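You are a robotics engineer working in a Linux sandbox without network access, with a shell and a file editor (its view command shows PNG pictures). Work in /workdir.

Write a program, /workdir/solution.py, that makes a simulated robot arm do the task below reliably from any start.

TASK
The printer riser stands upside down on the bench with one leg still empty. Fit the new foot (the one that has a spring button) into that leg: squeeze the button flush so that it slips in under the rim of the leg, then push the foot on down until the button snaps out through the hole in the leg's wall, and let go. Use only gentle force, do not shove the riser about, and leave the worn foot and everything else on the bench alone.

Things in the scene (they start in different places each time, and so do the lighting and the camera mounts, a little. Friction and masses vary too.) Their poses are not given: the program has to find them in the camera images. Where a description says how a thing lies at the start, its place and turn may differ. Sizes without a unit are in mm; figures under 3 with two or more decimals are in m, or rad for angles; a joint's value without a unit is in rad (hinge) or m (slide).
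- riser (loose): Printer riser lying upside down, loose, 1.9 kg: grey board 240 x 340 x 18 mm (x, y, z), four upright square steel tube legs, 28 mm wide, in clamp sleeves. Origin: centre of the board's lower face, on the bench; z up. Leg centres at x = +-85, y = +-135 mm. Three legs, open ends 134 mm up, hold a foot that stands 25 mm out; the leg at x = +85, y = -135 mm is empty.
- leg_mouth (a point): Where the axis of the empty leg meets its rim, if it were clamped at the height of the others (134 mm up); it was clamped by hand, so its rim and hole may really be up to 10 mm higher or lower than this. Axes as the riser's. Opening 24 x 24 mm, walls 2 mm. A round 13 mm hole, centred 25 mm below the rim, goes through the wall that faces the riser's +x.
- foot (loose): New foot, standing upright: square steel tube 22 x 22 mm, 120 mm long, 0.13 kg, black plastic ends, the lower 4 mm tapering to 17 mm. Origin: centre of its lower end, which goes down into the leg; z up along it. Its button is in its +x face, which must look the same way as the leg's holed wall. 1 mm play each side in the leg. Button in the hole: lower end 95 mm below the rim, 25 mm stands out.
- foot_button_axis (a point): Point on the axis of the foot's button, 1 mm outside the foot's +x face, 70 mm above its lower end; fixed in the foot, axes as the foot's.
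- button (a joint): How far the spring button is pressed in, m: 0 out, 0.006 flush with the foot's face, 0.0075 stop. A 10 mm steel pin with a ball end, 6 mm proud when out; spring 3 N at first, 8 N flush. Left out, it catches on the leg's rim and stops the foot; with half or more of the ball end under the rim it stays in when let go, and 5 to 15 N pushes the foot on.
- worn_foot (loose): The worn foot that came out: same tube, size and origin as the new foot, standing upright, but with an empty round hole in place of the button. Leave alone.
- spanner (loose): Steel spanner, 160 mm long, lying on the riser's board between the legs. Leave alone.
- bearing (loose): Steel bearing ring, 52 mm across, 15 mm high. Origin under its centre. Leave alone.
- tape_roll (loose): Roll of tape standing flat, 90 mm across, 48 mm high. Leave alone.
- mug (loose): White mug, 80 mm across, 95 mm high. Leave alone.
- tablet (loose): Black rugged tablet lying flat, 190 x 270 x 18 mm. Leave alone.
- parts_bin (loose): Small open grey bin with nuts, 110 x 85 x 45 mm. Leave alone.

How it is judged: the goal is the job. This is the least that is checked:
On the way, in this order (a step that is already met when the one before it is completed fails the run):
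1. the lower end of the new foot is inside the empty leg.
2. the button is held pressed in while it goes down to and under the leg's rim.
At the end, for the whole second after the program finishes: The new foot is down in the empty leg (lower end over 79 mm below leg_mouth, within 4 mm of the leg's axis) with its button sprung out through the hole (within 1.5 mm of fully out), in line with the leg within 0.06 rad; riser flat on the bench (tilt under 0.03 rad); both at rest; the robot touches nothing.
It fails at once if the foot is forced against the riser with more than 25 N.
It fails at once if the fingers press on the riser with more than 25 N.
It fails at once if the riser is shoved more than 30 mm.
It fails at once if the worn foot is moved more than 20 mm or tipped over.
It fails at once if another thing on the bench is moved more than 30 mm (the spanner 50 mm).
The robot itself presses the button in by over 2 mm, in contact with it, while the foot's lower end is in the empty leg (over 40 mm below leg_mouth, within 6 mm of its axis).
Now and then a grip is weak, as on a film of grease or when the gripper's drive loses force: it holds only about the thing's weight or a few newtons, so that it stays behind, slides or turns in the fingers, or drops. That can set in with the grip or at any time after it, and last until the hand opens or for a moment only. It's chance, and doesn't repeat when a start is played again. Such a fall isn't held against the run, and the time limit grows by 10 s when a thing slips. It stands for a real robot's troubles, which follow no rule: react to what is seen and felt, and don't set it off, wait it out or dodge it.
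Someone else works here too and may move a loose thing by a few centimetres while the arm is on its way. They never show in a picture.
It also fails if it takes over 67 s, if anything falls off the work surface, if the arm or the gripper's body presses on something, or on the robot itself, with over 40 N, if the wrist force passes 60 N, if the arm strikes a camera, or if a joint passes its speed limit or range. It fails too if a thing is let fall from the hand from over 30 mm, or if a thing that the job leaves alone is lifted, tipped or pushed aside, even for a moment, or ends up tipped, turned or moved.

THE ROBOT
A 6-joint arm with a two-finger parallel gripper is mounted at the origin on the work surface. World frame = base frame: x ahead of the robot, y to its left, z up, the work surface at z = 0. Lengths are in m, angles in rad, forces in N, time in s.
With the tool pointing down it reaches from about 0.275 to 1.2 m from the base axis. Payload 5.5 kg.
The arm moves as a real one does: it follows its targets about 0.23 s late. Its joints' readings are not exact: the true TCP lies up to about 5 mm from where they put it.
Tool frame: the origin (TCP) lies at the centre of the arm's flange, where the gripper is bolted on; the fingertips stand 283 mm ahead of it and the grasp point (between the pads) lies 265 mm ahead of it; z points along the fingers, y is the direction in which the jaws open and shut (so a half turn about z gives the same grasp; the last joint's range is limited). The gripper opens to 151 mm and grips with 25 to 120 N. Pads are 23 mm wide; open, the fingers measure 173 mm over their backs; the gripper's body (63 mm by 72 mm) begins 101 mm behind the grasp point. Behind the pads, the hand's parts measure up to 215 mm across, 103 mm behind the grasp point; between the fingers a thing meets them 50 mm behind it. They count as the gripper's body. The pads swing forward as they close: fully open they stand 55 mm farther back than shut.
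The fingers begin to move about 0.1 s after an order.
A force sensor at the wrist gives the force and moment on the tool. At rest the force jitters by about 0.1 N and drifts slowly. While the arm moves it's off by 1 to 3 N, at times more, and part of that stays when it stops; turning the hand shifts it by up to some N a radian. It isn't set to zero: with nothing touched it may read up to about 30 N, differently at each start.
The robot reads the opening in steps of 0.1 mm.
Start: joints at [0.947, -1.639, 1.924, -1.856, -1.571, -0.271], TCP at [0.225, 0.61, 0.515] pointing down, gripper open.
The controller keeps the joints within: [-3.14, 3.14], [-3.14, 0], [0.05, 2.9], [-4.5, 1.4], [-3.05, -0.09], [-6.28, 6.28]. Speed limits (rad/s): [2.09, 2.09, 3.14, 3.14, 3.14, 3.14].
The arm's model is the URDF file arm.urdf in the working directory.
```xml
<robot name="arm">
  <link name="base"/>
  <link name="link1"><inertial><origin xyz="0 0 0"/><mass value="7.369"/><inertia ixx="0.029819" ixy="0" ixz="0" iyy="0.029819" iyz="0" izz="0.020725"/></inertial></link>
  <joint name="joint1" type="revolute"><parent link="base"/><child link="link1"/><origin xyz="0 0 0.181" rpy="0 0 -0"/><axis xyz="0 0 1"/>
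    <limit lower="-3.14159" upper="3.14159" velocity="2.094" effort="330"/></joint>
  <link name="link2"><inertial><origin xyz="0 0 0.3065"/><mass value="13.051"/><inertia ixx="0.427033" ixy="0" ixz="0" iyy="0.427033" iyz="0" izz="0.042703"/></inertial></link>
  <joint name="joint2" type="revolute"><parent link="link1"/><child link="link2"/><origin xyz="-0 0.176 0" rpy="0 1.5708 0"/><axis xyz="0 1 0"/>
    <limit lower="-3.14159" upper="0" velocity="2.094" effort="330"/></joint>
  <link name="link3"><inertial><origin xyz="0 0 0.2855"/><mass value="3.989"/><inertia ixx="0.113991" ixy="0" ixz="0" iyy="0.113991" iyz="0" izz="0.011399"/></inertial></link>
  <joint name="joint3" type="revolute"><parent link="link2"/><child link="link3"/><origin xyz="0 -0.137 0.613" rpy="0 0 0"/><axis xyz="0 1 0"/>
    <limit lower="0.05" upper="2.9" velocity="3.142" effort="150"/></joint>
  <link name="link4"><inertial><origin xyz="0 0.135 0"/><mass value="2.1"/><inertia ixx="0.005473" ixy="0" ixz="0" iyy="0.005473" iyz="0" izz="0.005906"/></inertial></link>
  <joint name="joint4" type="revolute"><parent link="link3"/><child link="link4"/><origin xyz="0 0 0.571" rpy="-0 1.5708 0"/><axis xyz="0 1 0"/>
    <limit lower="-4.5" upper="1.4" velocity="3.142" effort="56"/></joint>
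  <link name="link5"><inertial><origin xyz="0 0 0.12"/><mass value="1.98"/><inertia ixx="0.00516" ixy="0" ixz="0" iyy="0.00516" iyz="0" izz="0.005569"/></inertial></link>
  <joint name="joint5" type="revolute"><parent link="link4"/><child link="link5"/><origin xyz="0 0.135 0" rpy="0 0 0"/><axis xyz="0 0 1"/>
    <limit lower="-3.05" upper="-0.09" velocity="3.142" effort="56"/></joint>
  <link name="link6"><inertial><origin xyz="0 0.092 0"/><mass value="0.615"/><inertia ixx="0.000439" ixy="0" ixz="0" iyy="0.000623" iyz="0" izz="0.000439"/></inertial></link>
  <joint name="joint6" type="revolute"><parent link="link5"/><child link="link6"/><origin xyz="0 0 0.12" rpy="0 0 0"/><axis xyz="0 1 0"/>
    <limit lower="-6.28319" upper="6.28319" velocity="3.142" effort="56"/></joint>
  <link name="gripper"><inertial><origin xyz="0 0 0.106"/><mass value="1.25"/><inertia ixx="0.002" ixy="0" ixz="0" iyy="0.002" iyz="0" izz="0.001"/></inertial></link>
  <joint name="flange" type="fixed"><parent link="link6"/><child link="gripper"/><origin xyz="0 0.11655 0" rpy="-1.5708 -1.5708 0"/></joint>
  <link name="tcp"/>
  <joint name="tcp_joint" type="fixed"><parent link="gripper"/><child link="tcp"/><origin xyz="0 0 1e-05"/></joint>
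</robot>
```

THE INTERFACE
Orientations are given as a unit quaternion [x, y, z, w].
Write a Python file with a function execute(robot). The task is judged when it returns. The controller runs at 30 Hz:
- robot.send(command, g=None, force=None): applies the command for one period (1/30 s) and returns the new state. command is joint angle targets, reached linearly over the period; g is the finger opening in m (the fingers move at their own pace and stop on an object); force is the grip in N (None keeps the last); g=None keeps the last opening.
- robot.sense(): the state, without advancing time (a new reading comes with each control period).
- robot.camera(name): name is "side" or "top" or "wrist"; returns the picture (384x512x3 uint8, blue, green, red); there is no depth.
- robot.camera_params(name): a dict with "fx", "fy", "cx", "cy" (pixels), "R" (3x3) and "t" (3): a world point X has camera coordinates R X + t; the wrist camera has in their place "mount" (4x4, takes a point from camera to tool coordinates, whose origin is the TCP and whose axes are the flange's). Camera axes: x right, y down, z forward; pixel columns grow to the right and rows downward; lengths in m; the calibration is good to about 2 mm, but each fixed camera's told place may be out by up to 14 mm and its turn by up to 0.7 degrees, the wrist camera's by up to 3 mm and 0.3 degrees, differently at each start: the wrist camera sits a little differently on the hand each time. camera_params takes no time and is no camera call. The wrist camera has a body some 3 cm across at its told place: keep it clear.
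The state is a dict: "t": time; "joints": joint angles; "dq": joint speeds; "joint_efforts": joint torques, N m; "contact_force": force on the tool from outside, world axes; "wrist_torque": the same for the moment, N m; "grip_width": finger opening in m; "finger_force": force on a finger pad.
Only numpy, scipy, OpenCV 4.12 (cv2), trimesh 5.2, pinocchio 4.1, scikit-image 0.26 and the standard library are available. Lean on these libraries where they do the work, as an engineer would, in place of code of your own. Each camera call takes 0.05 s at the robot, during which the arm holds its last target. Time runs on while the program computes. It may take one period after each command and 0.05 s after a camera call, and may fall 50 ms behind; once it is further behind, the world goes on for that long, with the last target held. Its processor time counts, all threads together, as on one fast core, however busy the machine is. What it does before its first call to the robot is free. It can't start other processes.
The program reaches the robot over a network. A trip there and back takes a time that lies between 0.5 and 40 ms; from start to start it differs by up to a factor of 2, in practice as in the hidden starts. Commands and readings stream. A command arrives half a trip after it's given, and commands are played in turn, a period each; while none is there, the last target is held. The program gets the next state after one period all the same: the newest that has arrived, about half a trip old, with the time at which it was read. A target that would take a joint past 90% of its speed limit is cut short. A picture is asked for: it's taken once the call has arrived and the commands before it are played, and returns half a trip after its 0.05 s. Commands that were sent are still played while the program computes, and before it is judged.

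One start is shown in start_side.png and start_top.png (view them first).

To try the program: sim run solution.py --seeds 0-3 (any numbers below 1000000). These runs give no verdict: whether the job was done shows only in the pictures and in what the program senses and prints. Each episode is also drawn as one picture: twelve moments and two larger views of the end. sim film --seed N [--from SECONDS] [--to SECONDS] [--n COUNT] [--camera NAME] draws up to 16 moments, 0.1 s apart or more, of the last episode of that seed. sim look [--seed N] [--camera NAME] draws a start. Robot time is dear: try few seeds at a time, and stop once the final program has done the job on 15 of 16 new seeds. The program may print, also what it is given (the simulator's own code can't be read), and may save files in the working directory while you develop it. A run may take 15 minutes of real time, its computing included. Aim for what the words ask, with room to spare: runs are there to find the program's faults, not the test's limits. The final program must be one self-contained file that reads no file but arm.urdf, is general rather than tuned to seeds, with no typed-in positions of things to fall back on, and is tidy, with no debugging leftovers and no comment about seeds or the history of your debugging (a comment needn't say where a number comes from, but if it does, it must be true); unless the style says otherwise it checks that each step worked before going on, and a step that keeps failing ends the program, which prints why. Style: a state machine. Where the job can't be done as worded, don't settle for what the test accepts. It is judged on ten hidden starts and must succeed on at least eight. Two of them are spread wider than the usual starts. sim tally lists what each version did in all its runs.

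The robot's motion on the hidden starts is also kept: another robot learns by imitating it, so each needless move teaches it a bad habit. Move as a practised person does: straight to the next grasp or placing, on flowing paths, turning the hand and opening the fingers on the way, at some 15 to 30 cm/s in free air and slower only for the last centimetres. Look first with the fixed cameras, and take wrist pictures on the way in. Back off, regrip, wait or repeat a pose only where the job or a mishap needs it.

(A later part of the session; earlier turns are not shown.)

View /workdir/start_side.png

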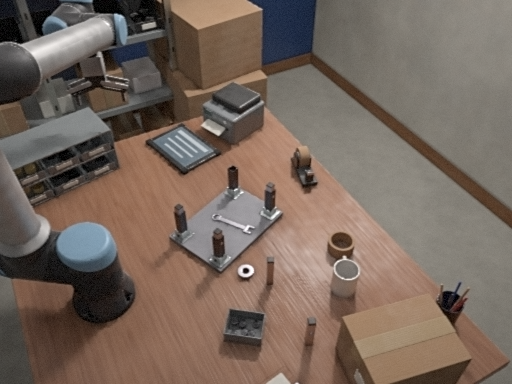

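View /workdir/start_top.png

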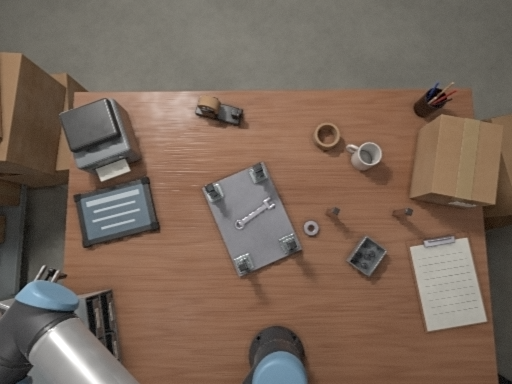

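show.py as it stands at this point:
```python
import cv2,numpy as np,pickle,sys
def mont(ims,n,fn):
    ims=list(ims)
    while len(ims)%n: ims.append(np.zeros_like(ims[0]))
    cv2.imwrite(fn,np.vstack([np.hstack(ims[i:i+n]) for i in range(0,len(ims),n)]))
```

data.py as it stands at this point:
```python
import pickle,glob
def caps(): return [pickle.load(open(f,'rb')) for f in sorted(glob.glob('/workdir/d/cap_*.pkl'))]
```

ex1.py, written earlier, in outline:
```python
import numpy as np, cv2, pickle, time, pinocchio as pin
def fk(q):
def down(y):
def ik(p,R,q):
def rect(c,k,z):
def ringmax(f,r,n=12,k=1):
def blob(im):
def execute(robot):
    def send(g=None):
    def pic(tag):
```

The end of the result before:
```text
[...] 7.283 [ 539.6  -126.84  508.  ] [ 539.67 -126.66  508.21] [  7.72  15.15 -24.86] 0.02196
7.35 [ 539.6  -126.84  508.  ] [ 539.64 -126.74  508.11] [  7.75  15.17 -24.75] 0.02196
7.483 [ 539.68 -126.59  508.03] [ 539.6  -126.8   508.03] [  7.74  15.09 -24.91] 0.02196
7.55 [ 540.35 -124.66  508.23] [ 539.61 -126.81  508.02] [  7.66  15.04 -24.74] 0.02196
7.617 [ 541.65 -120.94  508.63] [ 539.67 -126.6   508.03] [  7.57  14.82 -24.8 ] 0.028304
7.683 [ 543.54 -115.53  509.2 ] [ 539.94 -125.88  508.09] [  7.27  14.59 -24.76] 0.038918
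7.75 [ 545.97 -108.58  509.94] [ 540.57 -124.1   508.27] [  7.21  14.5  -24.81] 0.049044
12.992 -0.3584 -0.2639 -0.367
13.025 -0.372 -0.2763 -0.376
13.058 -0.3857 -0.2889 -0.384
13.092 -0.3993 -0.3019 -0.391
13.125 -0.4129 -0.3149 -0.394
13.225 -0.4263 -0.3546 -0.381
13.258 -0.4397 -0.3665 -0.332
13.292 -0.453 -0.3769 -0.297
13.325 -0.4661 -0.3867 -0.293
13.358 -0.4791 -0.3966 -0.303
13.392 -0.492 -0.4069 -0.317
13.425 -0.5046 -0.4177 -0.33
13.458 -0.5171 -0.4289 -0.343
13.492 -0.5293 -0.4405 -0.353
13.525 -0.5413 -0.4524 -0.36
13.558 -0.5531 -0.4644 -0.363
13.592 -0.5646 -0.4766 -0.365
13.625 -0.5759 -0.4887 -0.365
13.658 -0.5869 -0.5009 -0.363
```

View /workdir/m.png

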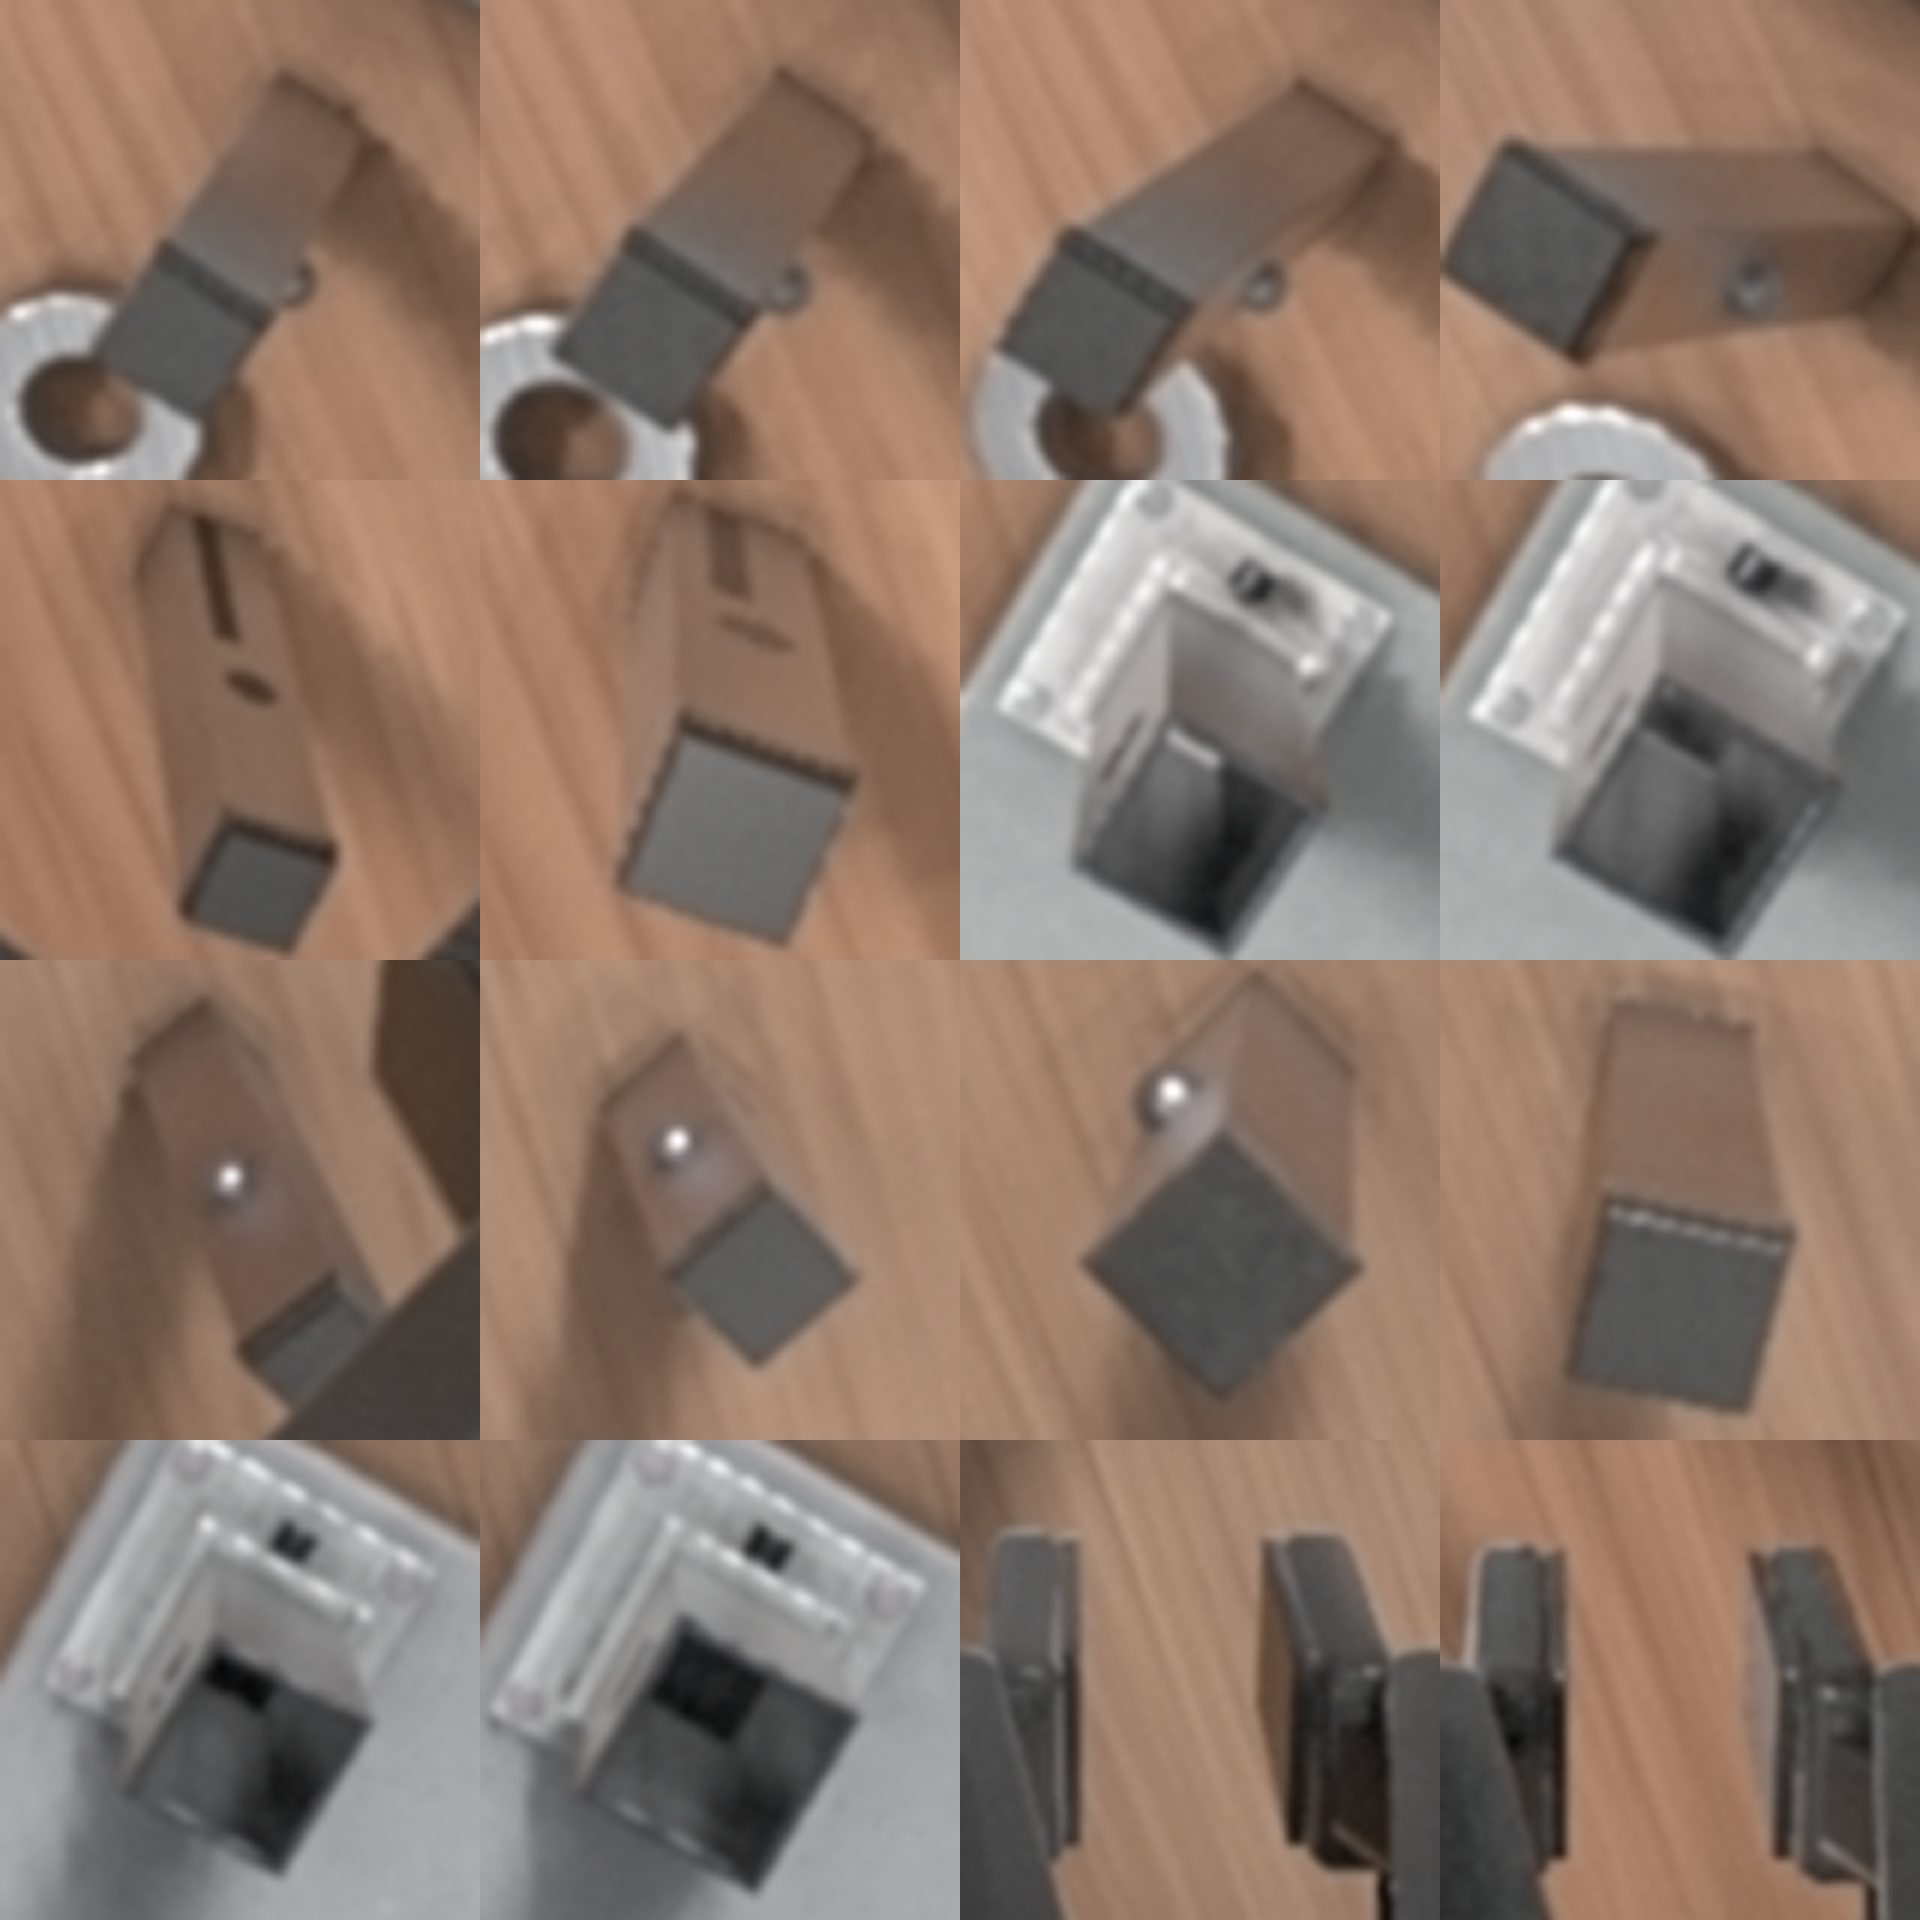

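```bash
cd /workdir; cat > t4.py <<'E'
from show import *
import glob
from data import *
O=[pickle.load(open(f,'rb')) for f in sorted(glob.glob('d/ex1*'))]
C=caps()
p=O[0]['wrist_p'];Mi=np.linalg.inv(p['mount'])
def pr(X):
    X=np.array(X,float)@Mi[:3,:3].T+Mi[:3,3];return X[:,:2]/X[:,2:]*p['fx']+[p['cx'],p['cy']]
def tile(im,w,s):
    z=.283-(.08-np.sqrt(.08**2-(w/2+.0005)**2));y=s*w/2;y2=s*(w/2+.011)
    c=pr([[0,y,z-.012]])[0].round();r=40;S=6
    t=cv2.resize(cv2.getRectSubPix(im,(2*r+1,2*r+1),tuple(c)),None,fx=S,fy=S,interpolation=cv2.INTER_CUBIC)
    t=(255*(t/255.)**.7).astype(np.uint8)
    P=pr([[-.0115,y,z-.03],[-.0115,y,z],[.0115,y,z],[.0115,y2,z],[.0115,y2,z-.03]])
    cv2.polylines(t,[(((P-c+r+.5)*S-.5)*16).astype(np.int32)],False,(0,255,0),1,16,4);return t
m=np.mean([c['wrist'] for c in C],0).astype(np.uint8)
T=[]
for im,w in [(C[0]['wrist'],.1508),(C[5]['wrist'],.1508),(m,.1508),(O[0]['pics'][9]['im'],.1),(O[1]['pics'][10]['im'],.1),(O[0]['pics'][13]['im'],.045),(O[1]['pics'][14]['im'],.045),(O[1]['pics'][20]['im'],.07)]:
    T+=[tile(im,w,-1),tile(im,w,1)]
mont(T,4,'m.png')
mont([c['wrist'][192:] for c in C],4,'m2.png')
E
python3 t4.py
```

View /workdir/m.png

View /workdir/m2.png

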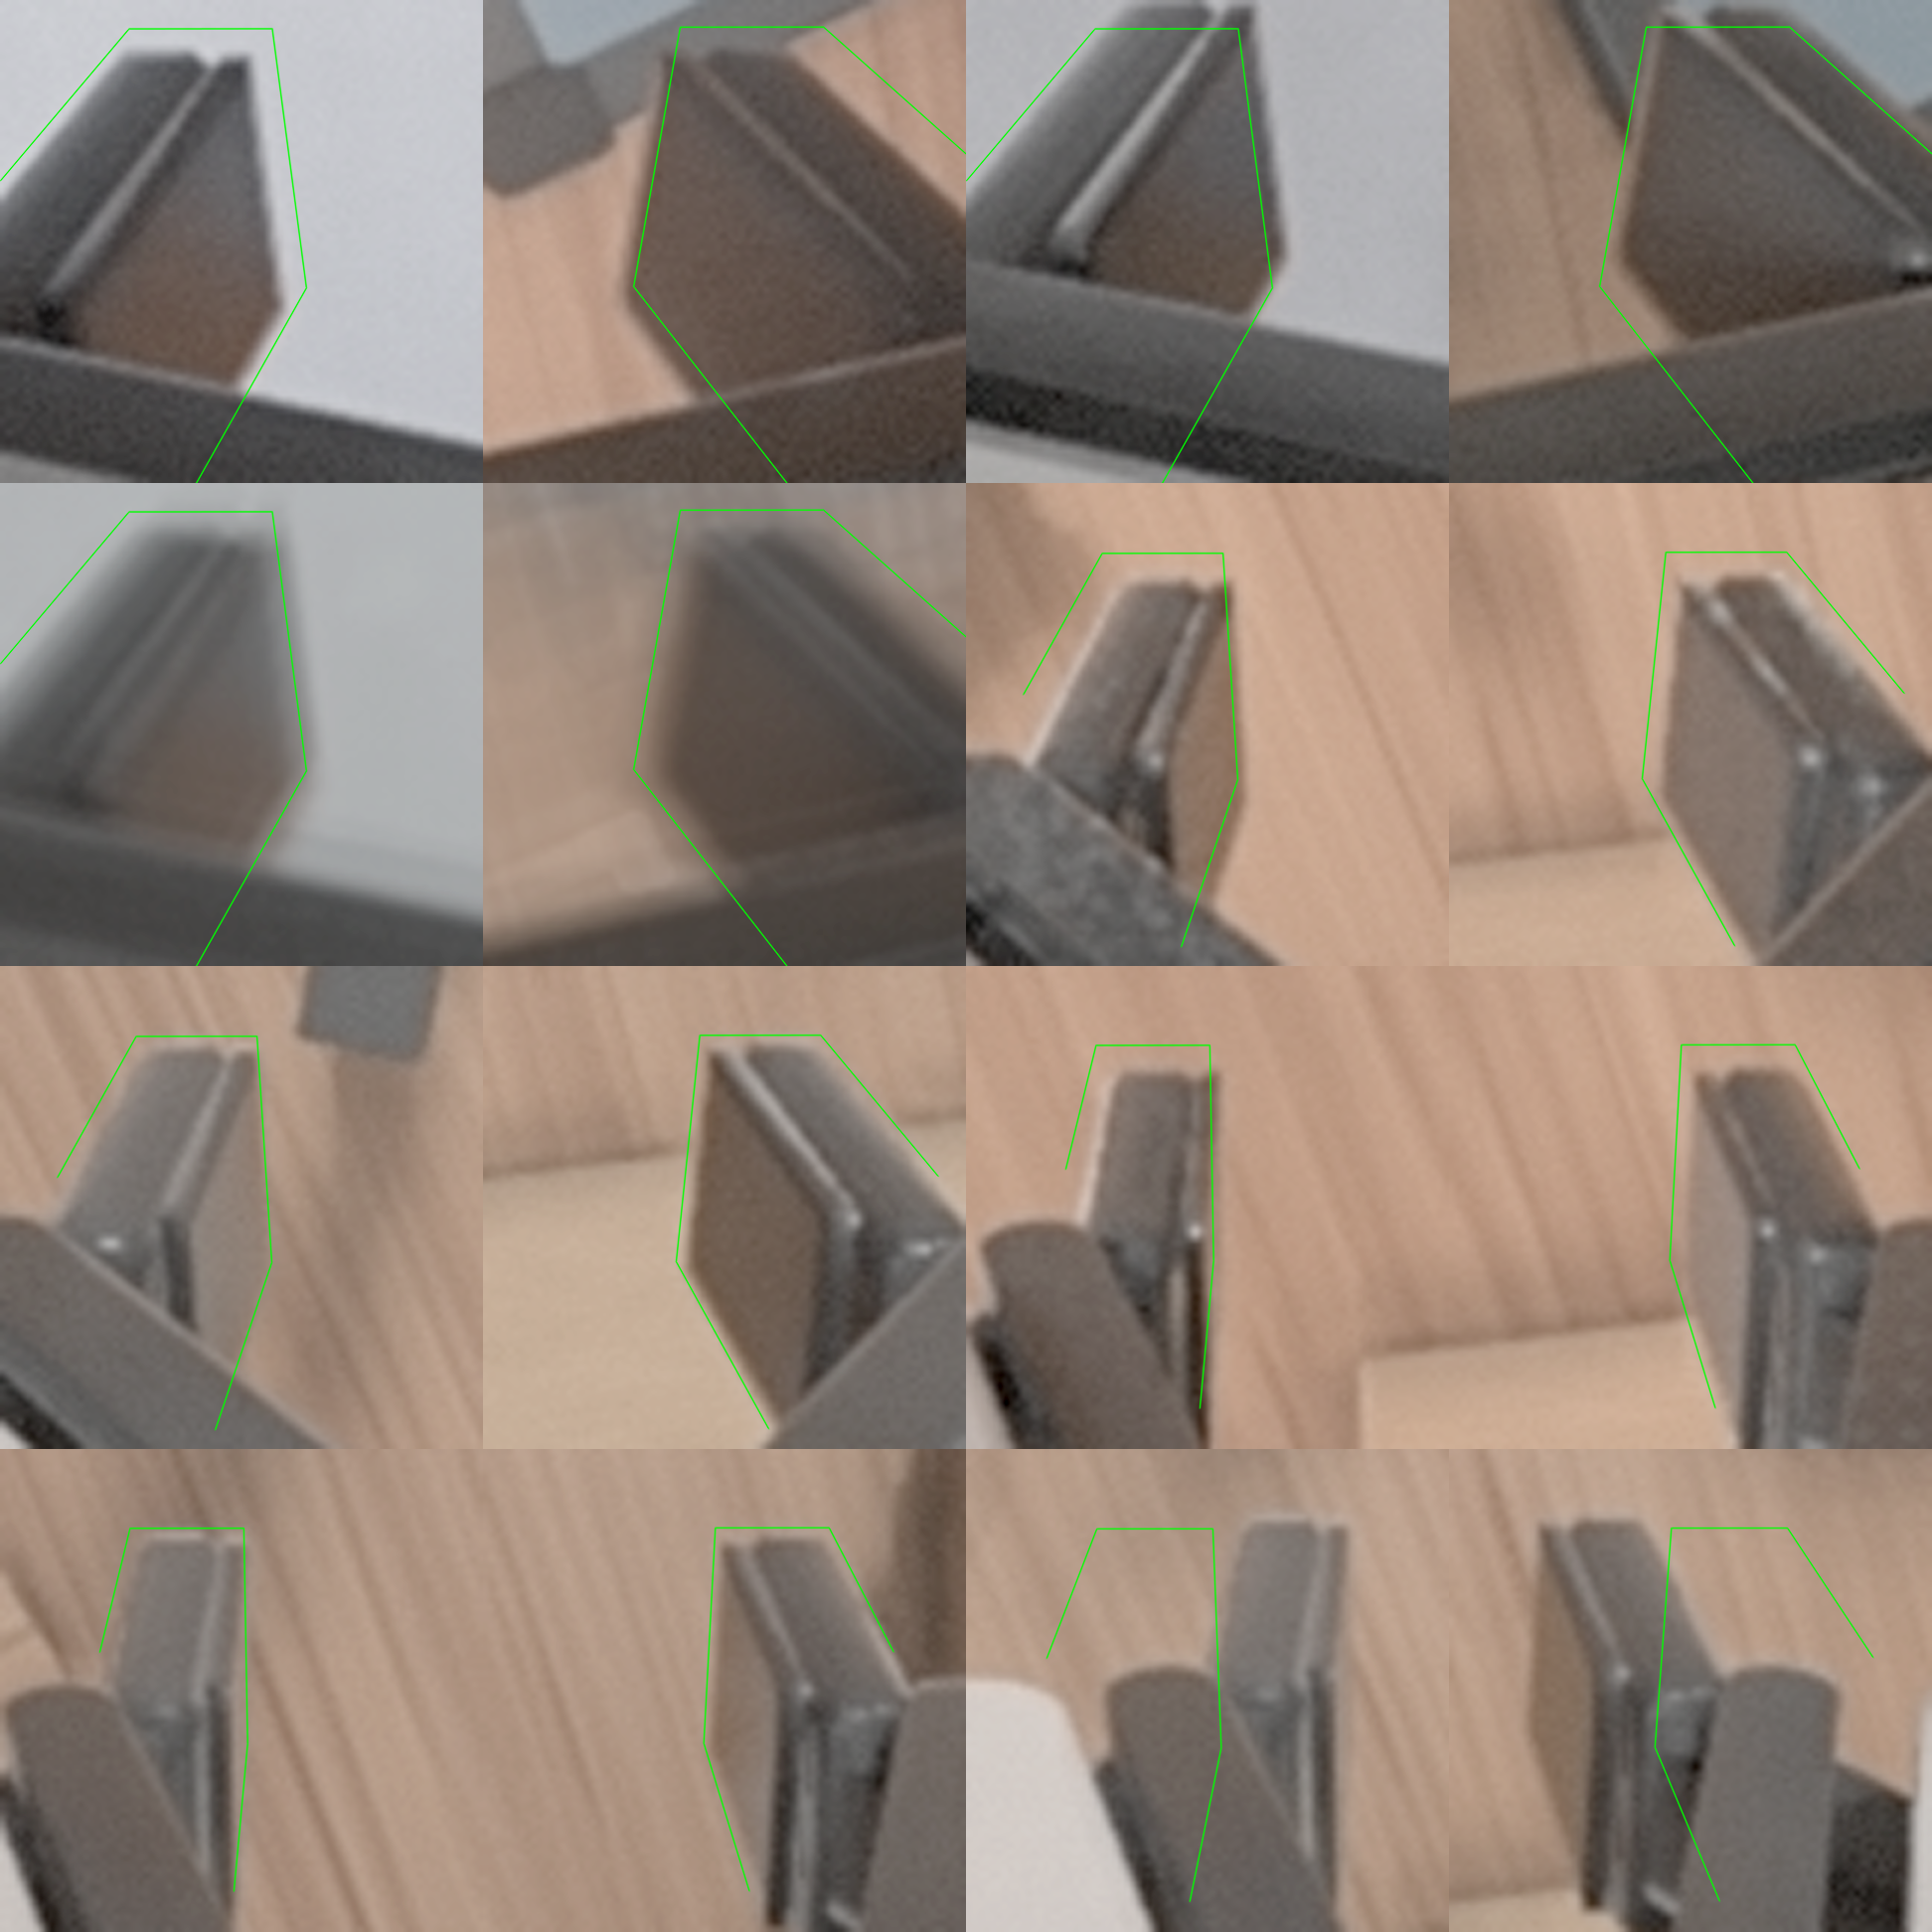

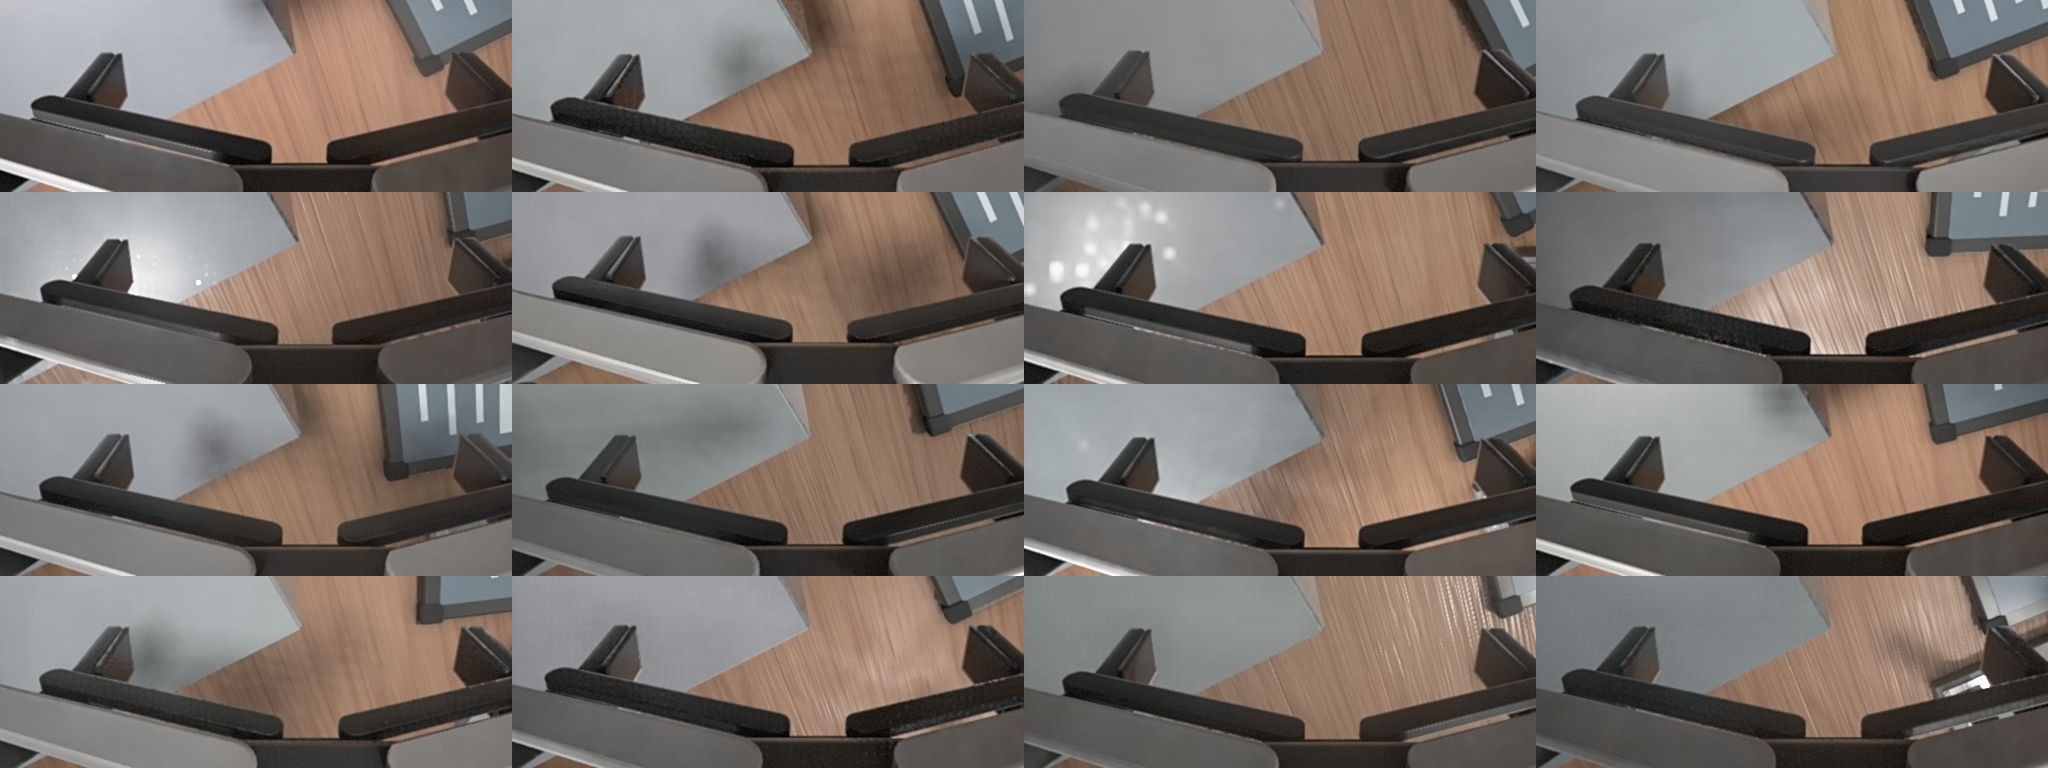

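```bash
cd /workdir; cat > vis.py <<'E'
import cv2, numpy as np
from scipy.spatial.transform import Rotation
from scipy.optimize import least_squares
def rot_z(a):
    c,s=np.cos(a),np.sin(a); return np.array([[c,-s,0],[s,c,0],[0,0,1.]])
class View:
    def __init__(s,image,params,to_world):
        s.image=image; s.K=np.array([[params['fx'],0,params['cx']],[0,params['fy'],params['cy']],[0,0,1]])
        s.colour=image.astype(np.float32); s.grey=cv2.cvtColor(s.colour,cv2.COLOR_BGR2GRAY); s.place(to_world)
    def place(s,T):
        s.eye=T[:3,3]; s.P=s.K@np.linalg.inv(T)[:3]
    def project(s,X):
        h=X@s.P[:,:3].T+s.P[:,3]; return h[...,:2]/h[...,2:]
    def sample(s,layer,uv):
        m=uv.reshape(-1,uv.shape[-2],2).astype(np.float32)
        o=cv2.remap(layer,m,None,cv2.INTER_CUBIC,borderMode=cv2.BORDER_REPLICATE)
        return o.reshape(uv.shape[:-1]+layer.shape[2:])
    def plan(s,layer,centre,yaw,n,res):
        R=rot_z(yaw); A=np.zeros((4,3)); A[:3,:2]=R[:,:2]*res; A[:3,2]=centre-(R[:,0]+R[:,1])*res*n; A[3,2]=1
        return cv2.warpPerspective(layer,s.P@A,(2*n+1,2*n+1),flags=cv2.INTER_LINEAR|cv2.WARP_INVERSE_MAP,borderMode=cv2.BORDER_REPLICATE)
def find_edges(view,pts,tan,reach,sign=0):
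    uv=view.project(pts); t=view.project(pts+1e-3*tan)-uv; t/=np.linalg.norm(t,axis=1,keepdims=True)
    n=np.c_[-t[:,1],t[:,0]]
    d=np.arange(-reach-1,reach+1.01,.5)
    g=uv[:,None,None]+d[None,None,:,None]*n[:,None,None]+np.array([-1,0,1])[None,:,None,None]*t[:,None,None]
    prof=view.sample(view.grey,g).mean(1)
    sl=prof[:,2:]-prof[:,:-2]; d=d[1:-1]
    sl=np.abs(sl) if sign==0 else sl*sign
    k=1+np.argmax((sl*np.exp(-.5*(d/reach)**2))[:,1:-1],1); i=np.arange(len(k))
    a,b,c=sl[i,k-1],sl[i,k],sl[i,k+1]
    off=d[k]+.5*np.clip(.5*(a-c)/np.minimum(a-2*b+c,-1e-3),-1,1)
    return uv+off[:,None]*n,n,np.where((b>=a)&(b>=c),b,0)
def square_search(view,centre,side,radius,yaws):
    res=.001; h=int(round(side/2/res)); r=int(radius/res); n=r+h+3; best=[]
    lay=view.grey
    for yaw in yaws:
        p=cv2.GaussianBlur(view.plan(lay,centre,yaw,n,res),(0,0),1.)
        gx=cv2.Sobel(p,-1,1,0,scale=1/8);gy=cv2.Sobel(p,-1,0,1,scale=1/8)
        nm=np.sqrt(gx*gx+gy*gy)+3
        ex=np.abs(cv2.blur(gx/nm,(1,2*h-3)));ey=np.abs(cv2.blur(gy/nm,(2*h-3,1)))
        m=slice(n-r,n+r+1);lo=slice(n-r-h,n+r+1-h);hi=slice(n-r+h,n+r+1+h)
        sc=(ex[m,lo]*ex[m,hi]*ey[lo,m]*ey[hi,m])
        v,u=np.unravel_index(sc.argmax(),sc.shape)
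        best.append((sc[v,u]**.25,centre+rot_z(yaw)@[(u-r)*res,(v-r)*res,0],yaw))
    return max(best,key=lambda b:b[0])
def square_points(view,c,yaw,side,skirt):
    P=[];T=[]
    for k in range(4):
        R=rot_z(yaw+k*np.pi/2);mid=c+R[:,0]*side/2
        if (view.eye-mid)@R[:,0]>0: mid=mid-[0,0,skirt]
        P.append(mid+np.linspace(-.38,.38,9)[:,None]*side*R[:,1]);T.append(np.tile(R[:,1],(9,1)))
    return np.vstack(P),np.vstack(T)
def fit_square(view,c,yaw,side,skirt,free=False):
    x=np.r_[c[:2],yaw,side];z=c[2]
    for reach in (3,2,1.5):
        f=lambda x:square_points(view,np.r_[x[:2],z],x[2],x[3],skirt)
        e,n,w=find_edges(view,*f(x),reach); w=np.clip(w/10,0,1)
        r=lambda x:((view.project(f(x)[0])-e)*n).sum(1)
        N=4 if free else 3
        r0=r(x);J=np.stack([(r(x+1e-6*np.eye(4)[i])-r0)/1e-6 for i in range(N)],1);dx=np.zeros(N)
        for _ in range(4):
            W=w/(1+((r0+J@dx)/.5)**2); dx=-np.linalg.solve(J.T@(J*W[:,None])+1e-3*np.eye(N),J.T@(W*r0))
        x[:N]+=dx
    rr=r0+J@dx
    return np.r_[x[:2],z],x[2],x[3],np.mean(w*(np.abs(rr)<.7)),rr
E
cat > t5.py <<'E'
from show import *
from vis import *
import glob,time
from ex1 import fk
O=[pickle.load(open(f,'rb')) for f in sorted(glob.glob('d/ex1*'))]
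np.set_printoptions(suppress=True,precision=2,linewidth=200)
for k,obj,c0,side,sk,idx in [(0,'f',[.592,-.324,.12],.022,.004,range(7,21)),(1,'f',[.484,-.375,.12],.022,.004,range(8,18)),(0,'l',[.6546,.2027,.134],.028,0,range(2,6)),(1,'l',[.601,.212,.134],.028,0,range(2,6))]:
  o=O[k];c=np.array(c0);print(obj)
  for i in idx:
    p=o['pics'][i]
    out=[]
    for dt in (0,.025,.05):
      q=p['b']['joints']-dt*p['b']['dq']
      v=View(p['im'],o['wrist_p'],fk(q)@o['wrist_p']['mount'])
      t=time.time();s,cc,y=square_search(v,c,side,.03,np.arange(15)*np.pi/30);t1=time.time()
      cc,y,sd,ql,rr=fit_square(v,cc,y,side,sk,True);out.append(cc[:2]*1e3)
    print(i,p['tag'],round(s,2),*out,round(np.degrees(y),1),round(sd*1e3,2),round(ql,2),round(rr.std(),2),v.eye*1e3,round(p['b']['t']-p['a']['t'],3),round(t1-t,3),round(time.time()-t1,3))
E
python3 t5.py
```

```text
f
7 mv 0.8 [ 579.58 -333.97] [ 580.26 -327.93] [ 580.97 -321.92] 48.8 21.17 0.89 0.21 [625.31 -52.61 470.7 ] 0.067 0.005 0.004
8 mv 0.8 [ 581.74 -331.2 ] [ 582.25 -327.26] [ 582.69 -323.33] 49.6 20.74 0.92 0.16 [ 611.79 -156.75  478.3 ] 0.075 0.005 0.004
9 feet 0.67 [ 583.98 -323.72] [ 583.97 -323.74] [ 583.97 -323.77] 49.2 21.0 0.9 0.37 [ 604.17 -213.81  482.46] 0.067 0.005 0.004
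10 mv 0.67 [ 584.81 -323.  ] [ 584.31 -323.42] [ 583.77 -323.81] 49.0 21.01 0.91 0.42 [ 604.66 -214.82  477.29] 0.067 0.004 0.004
11 mv 0.72 [ 585.89 -321.76] [ 585.07 -322.61] [ 584.24 -323.42] 49.1 20.79 0.85 0.26 [ 608.92 -222.93  429.14] 0.067 0.004 0.004
12 foot 0.79 [ 584.79 -323.47] [ 584.79 -323.48] [ 584.77 -323.54] 49.1 20.63 0.92 0.26 [ 613.17 -231.85  372.63] 0.067 0.005 0.004
13 foot_over 0.59 [ 585.94 -324.28] [ 585.91 -324.25] [ 585.89 -324.19] 49.2 20.94 0.88 0.38 [ 589.03 -297.41  372.41] 0.075 0.005 0.004
14 mv 0.67 [ 586.31 -318.21] [ 586.04 -321.61] [ 585.76 -325.03] 49.5 20.89 0.9 0.32 [ 589.39 -291.4   372.42] 0.067 0.005 0.005
15 mv 0.75 [ 585.49 -313.91] [ 585.21 -318.64] [ 584.84 -323.33] 49.0 20.69 0.97 0.17 [ 592.82 -240.23  372.46] 0.067 0.005 0.005
16 foot 0.82 [ 584.08 -323.21] [ 584.13 -323.29] [ 584.15 -323.32] 49.0 20.42 0.89 0.28 [ 595.19 -195.98  372.47] 0.067 0.005 0.004
17 foot_over 0.76 [ 585.14 -324.27] [ 585.17 -324.25] [ 585.18 -324.21] 49.0 20.78 0.97 0.14 [ 571.06 -261.4   372.45] 0.075 0.005 0.005
18 mv 0.72 [ 586.87 -323.52] [ 585.85 -323.78] [ 584.8  -324.05] 49.0 20.75 0.97 0.29 [ 589.89 -259.36  372.48] 0.067 0.006 0.005
19 mv 0.83 [ 584.41 -321.8 ] [ 584.17 -322.66] [ 583.78 -323.65] 49.2 20.82 0.86 0.29 [ 649.7  -275.9   372.45] 0.067 0.005 0.004
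20 foot_turn 0.84 [ 582.97 -322.4 ] [ 582.97 -322.39] [ 582.97 -322.39] 48.9 20.44 0.94 0.23 [ 666.16 -309.04  372.41] 0.067 0.005 0.005
f
8 mv 0.67 [ 474.19 -370.74] [ 474.65 -365.88] [ 475.03 -361.06] 56.9 20.76 0.81 0.59 [ 579.23 -150.98  476.05] 0.067 0.005 0.004
9 mv 0.67 [ 476.5  -366.16] [ 476.79 -363.86] [ 477.01 -361.66] 56.3 20.82 0.78 0.61 [ 572.95 -227.84  481.09] 0.067 0.005 0.005
10 feet 0.67 [ 477.46 -361.57] [ 477.47 -361.58] [ 477.46 -361.61] 56.8 20.98 0.69 0.68 [ 571.19 -248.31  482.46] 0.067 0.003 0.003
11 mv 0.47 [ 475.48 -362.29] [ 475.85 -362.89] [ 480.01 -357.78] 56.0 21.34 0.64 0.59 [ 568.63 -249.69  478.27] 0.067 0.006 0.006
12 mv 0.66 [ 474.31 -361.6 ] [ 475.98 -361.65] [ 477.66 -361.69] 57.0 20.84 0.64 0.73 [ 545.38 -262.27  439.25] 0.067 0.006 0.006
13 foot 0.74 [ 478.08 -361.95] [ 478.12 -361.92] [ 478.14 -361.97] 56.9 20.75 0.94 0.21 [ 505.29 -282.82  372.61] 0.067 0.006 0.005
14 foot_over 0.78 [ 479.49 -362.83] [ 479.49 -362.79] [ 479.46 -362.8 ] 57.0 21.23 0.89 0.47 [ 481.04 -348.4   372.42] 0.067 0.005 0.004
15 mv 0.76 [ 482.07 -360.54] [ 480.55 -361.82] [ 479.03 -363.07] 56.7 21.23 0.97 0.1 [ 483.4  -346.49  372.47] 0.067 0.006 0.005
16 mv 0.75 [ 486.12 -356.43] [ 482.52 -359.45] [ 478.9  -362.45] 56.8 20.94 0.94 0.21 [ 508.94 -324.71  372.45] 0.067 0.007 0.005
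17 mv 0.57 [ 486.89 -354.64] [ 482.72 -358.18] [ 478.42 -361.62] 56.0 20.67 0.65 0.64 [ 554.32 -285.84  372.43] 0.067 0.005 0.004
l
2 leg_hi 0.76 [638.84 196.08] [638.86 196.11] [638.82 196.1 ] 38.5 27.55 0.69 0.68 [675.74 294.83 482.41] 0.067 0.005 0.004
3 leg_lo 0.83 [639.82 196.44] [639.79 196.43] [639.76 196.47] 37.8 28.27 0.86 0.2 [665.43 266.77 447.5 ] 0.075 0.005 0.004
4 mv 0.83 [639.47 192.04] [639.76 194.48] [639.98 197.03] 38.1 28.16 0.89 0.21 [663.61 252.79 448.39] 0.067 0.005 0.005
5 mv 0.85 [640.09 187.94] [640.7 192.9] [641.23 197.91] 38.7 28.39 0.89 0.29 [654.74 180.85 453.75] 0.067 0.005 0.004
l
2 leg_hi 0.75 [597.1  222.57] [597.12 222.55] [597.08 222.48] 39.9 26.7 0.74 0.43 [622.15 304.32 482.48] 0.067 0.005 0.004
3 leg_lo 0.76 [597.55 221.89] [597.56 221.88] [597.62 221.91] 40.0 26.71 0.8 0.45 [611.84 276.32 447.51] 0.067 0.005 0.004
4 mv 0.72 [597.54 217.35] [597.75 219.75] [597.73 221.95] 40.3 26.38 0.72 0.46 [610.73 263.18 448.3 ] 0.067 0.005 0.005
5 mv 0.68 [599.78 211.73] [600.13 216.52] [600.48 221.36] 40.1 26.91 0.69 0.76 [605.77 194.6  452.97] 0.067 0.006 0.005
```

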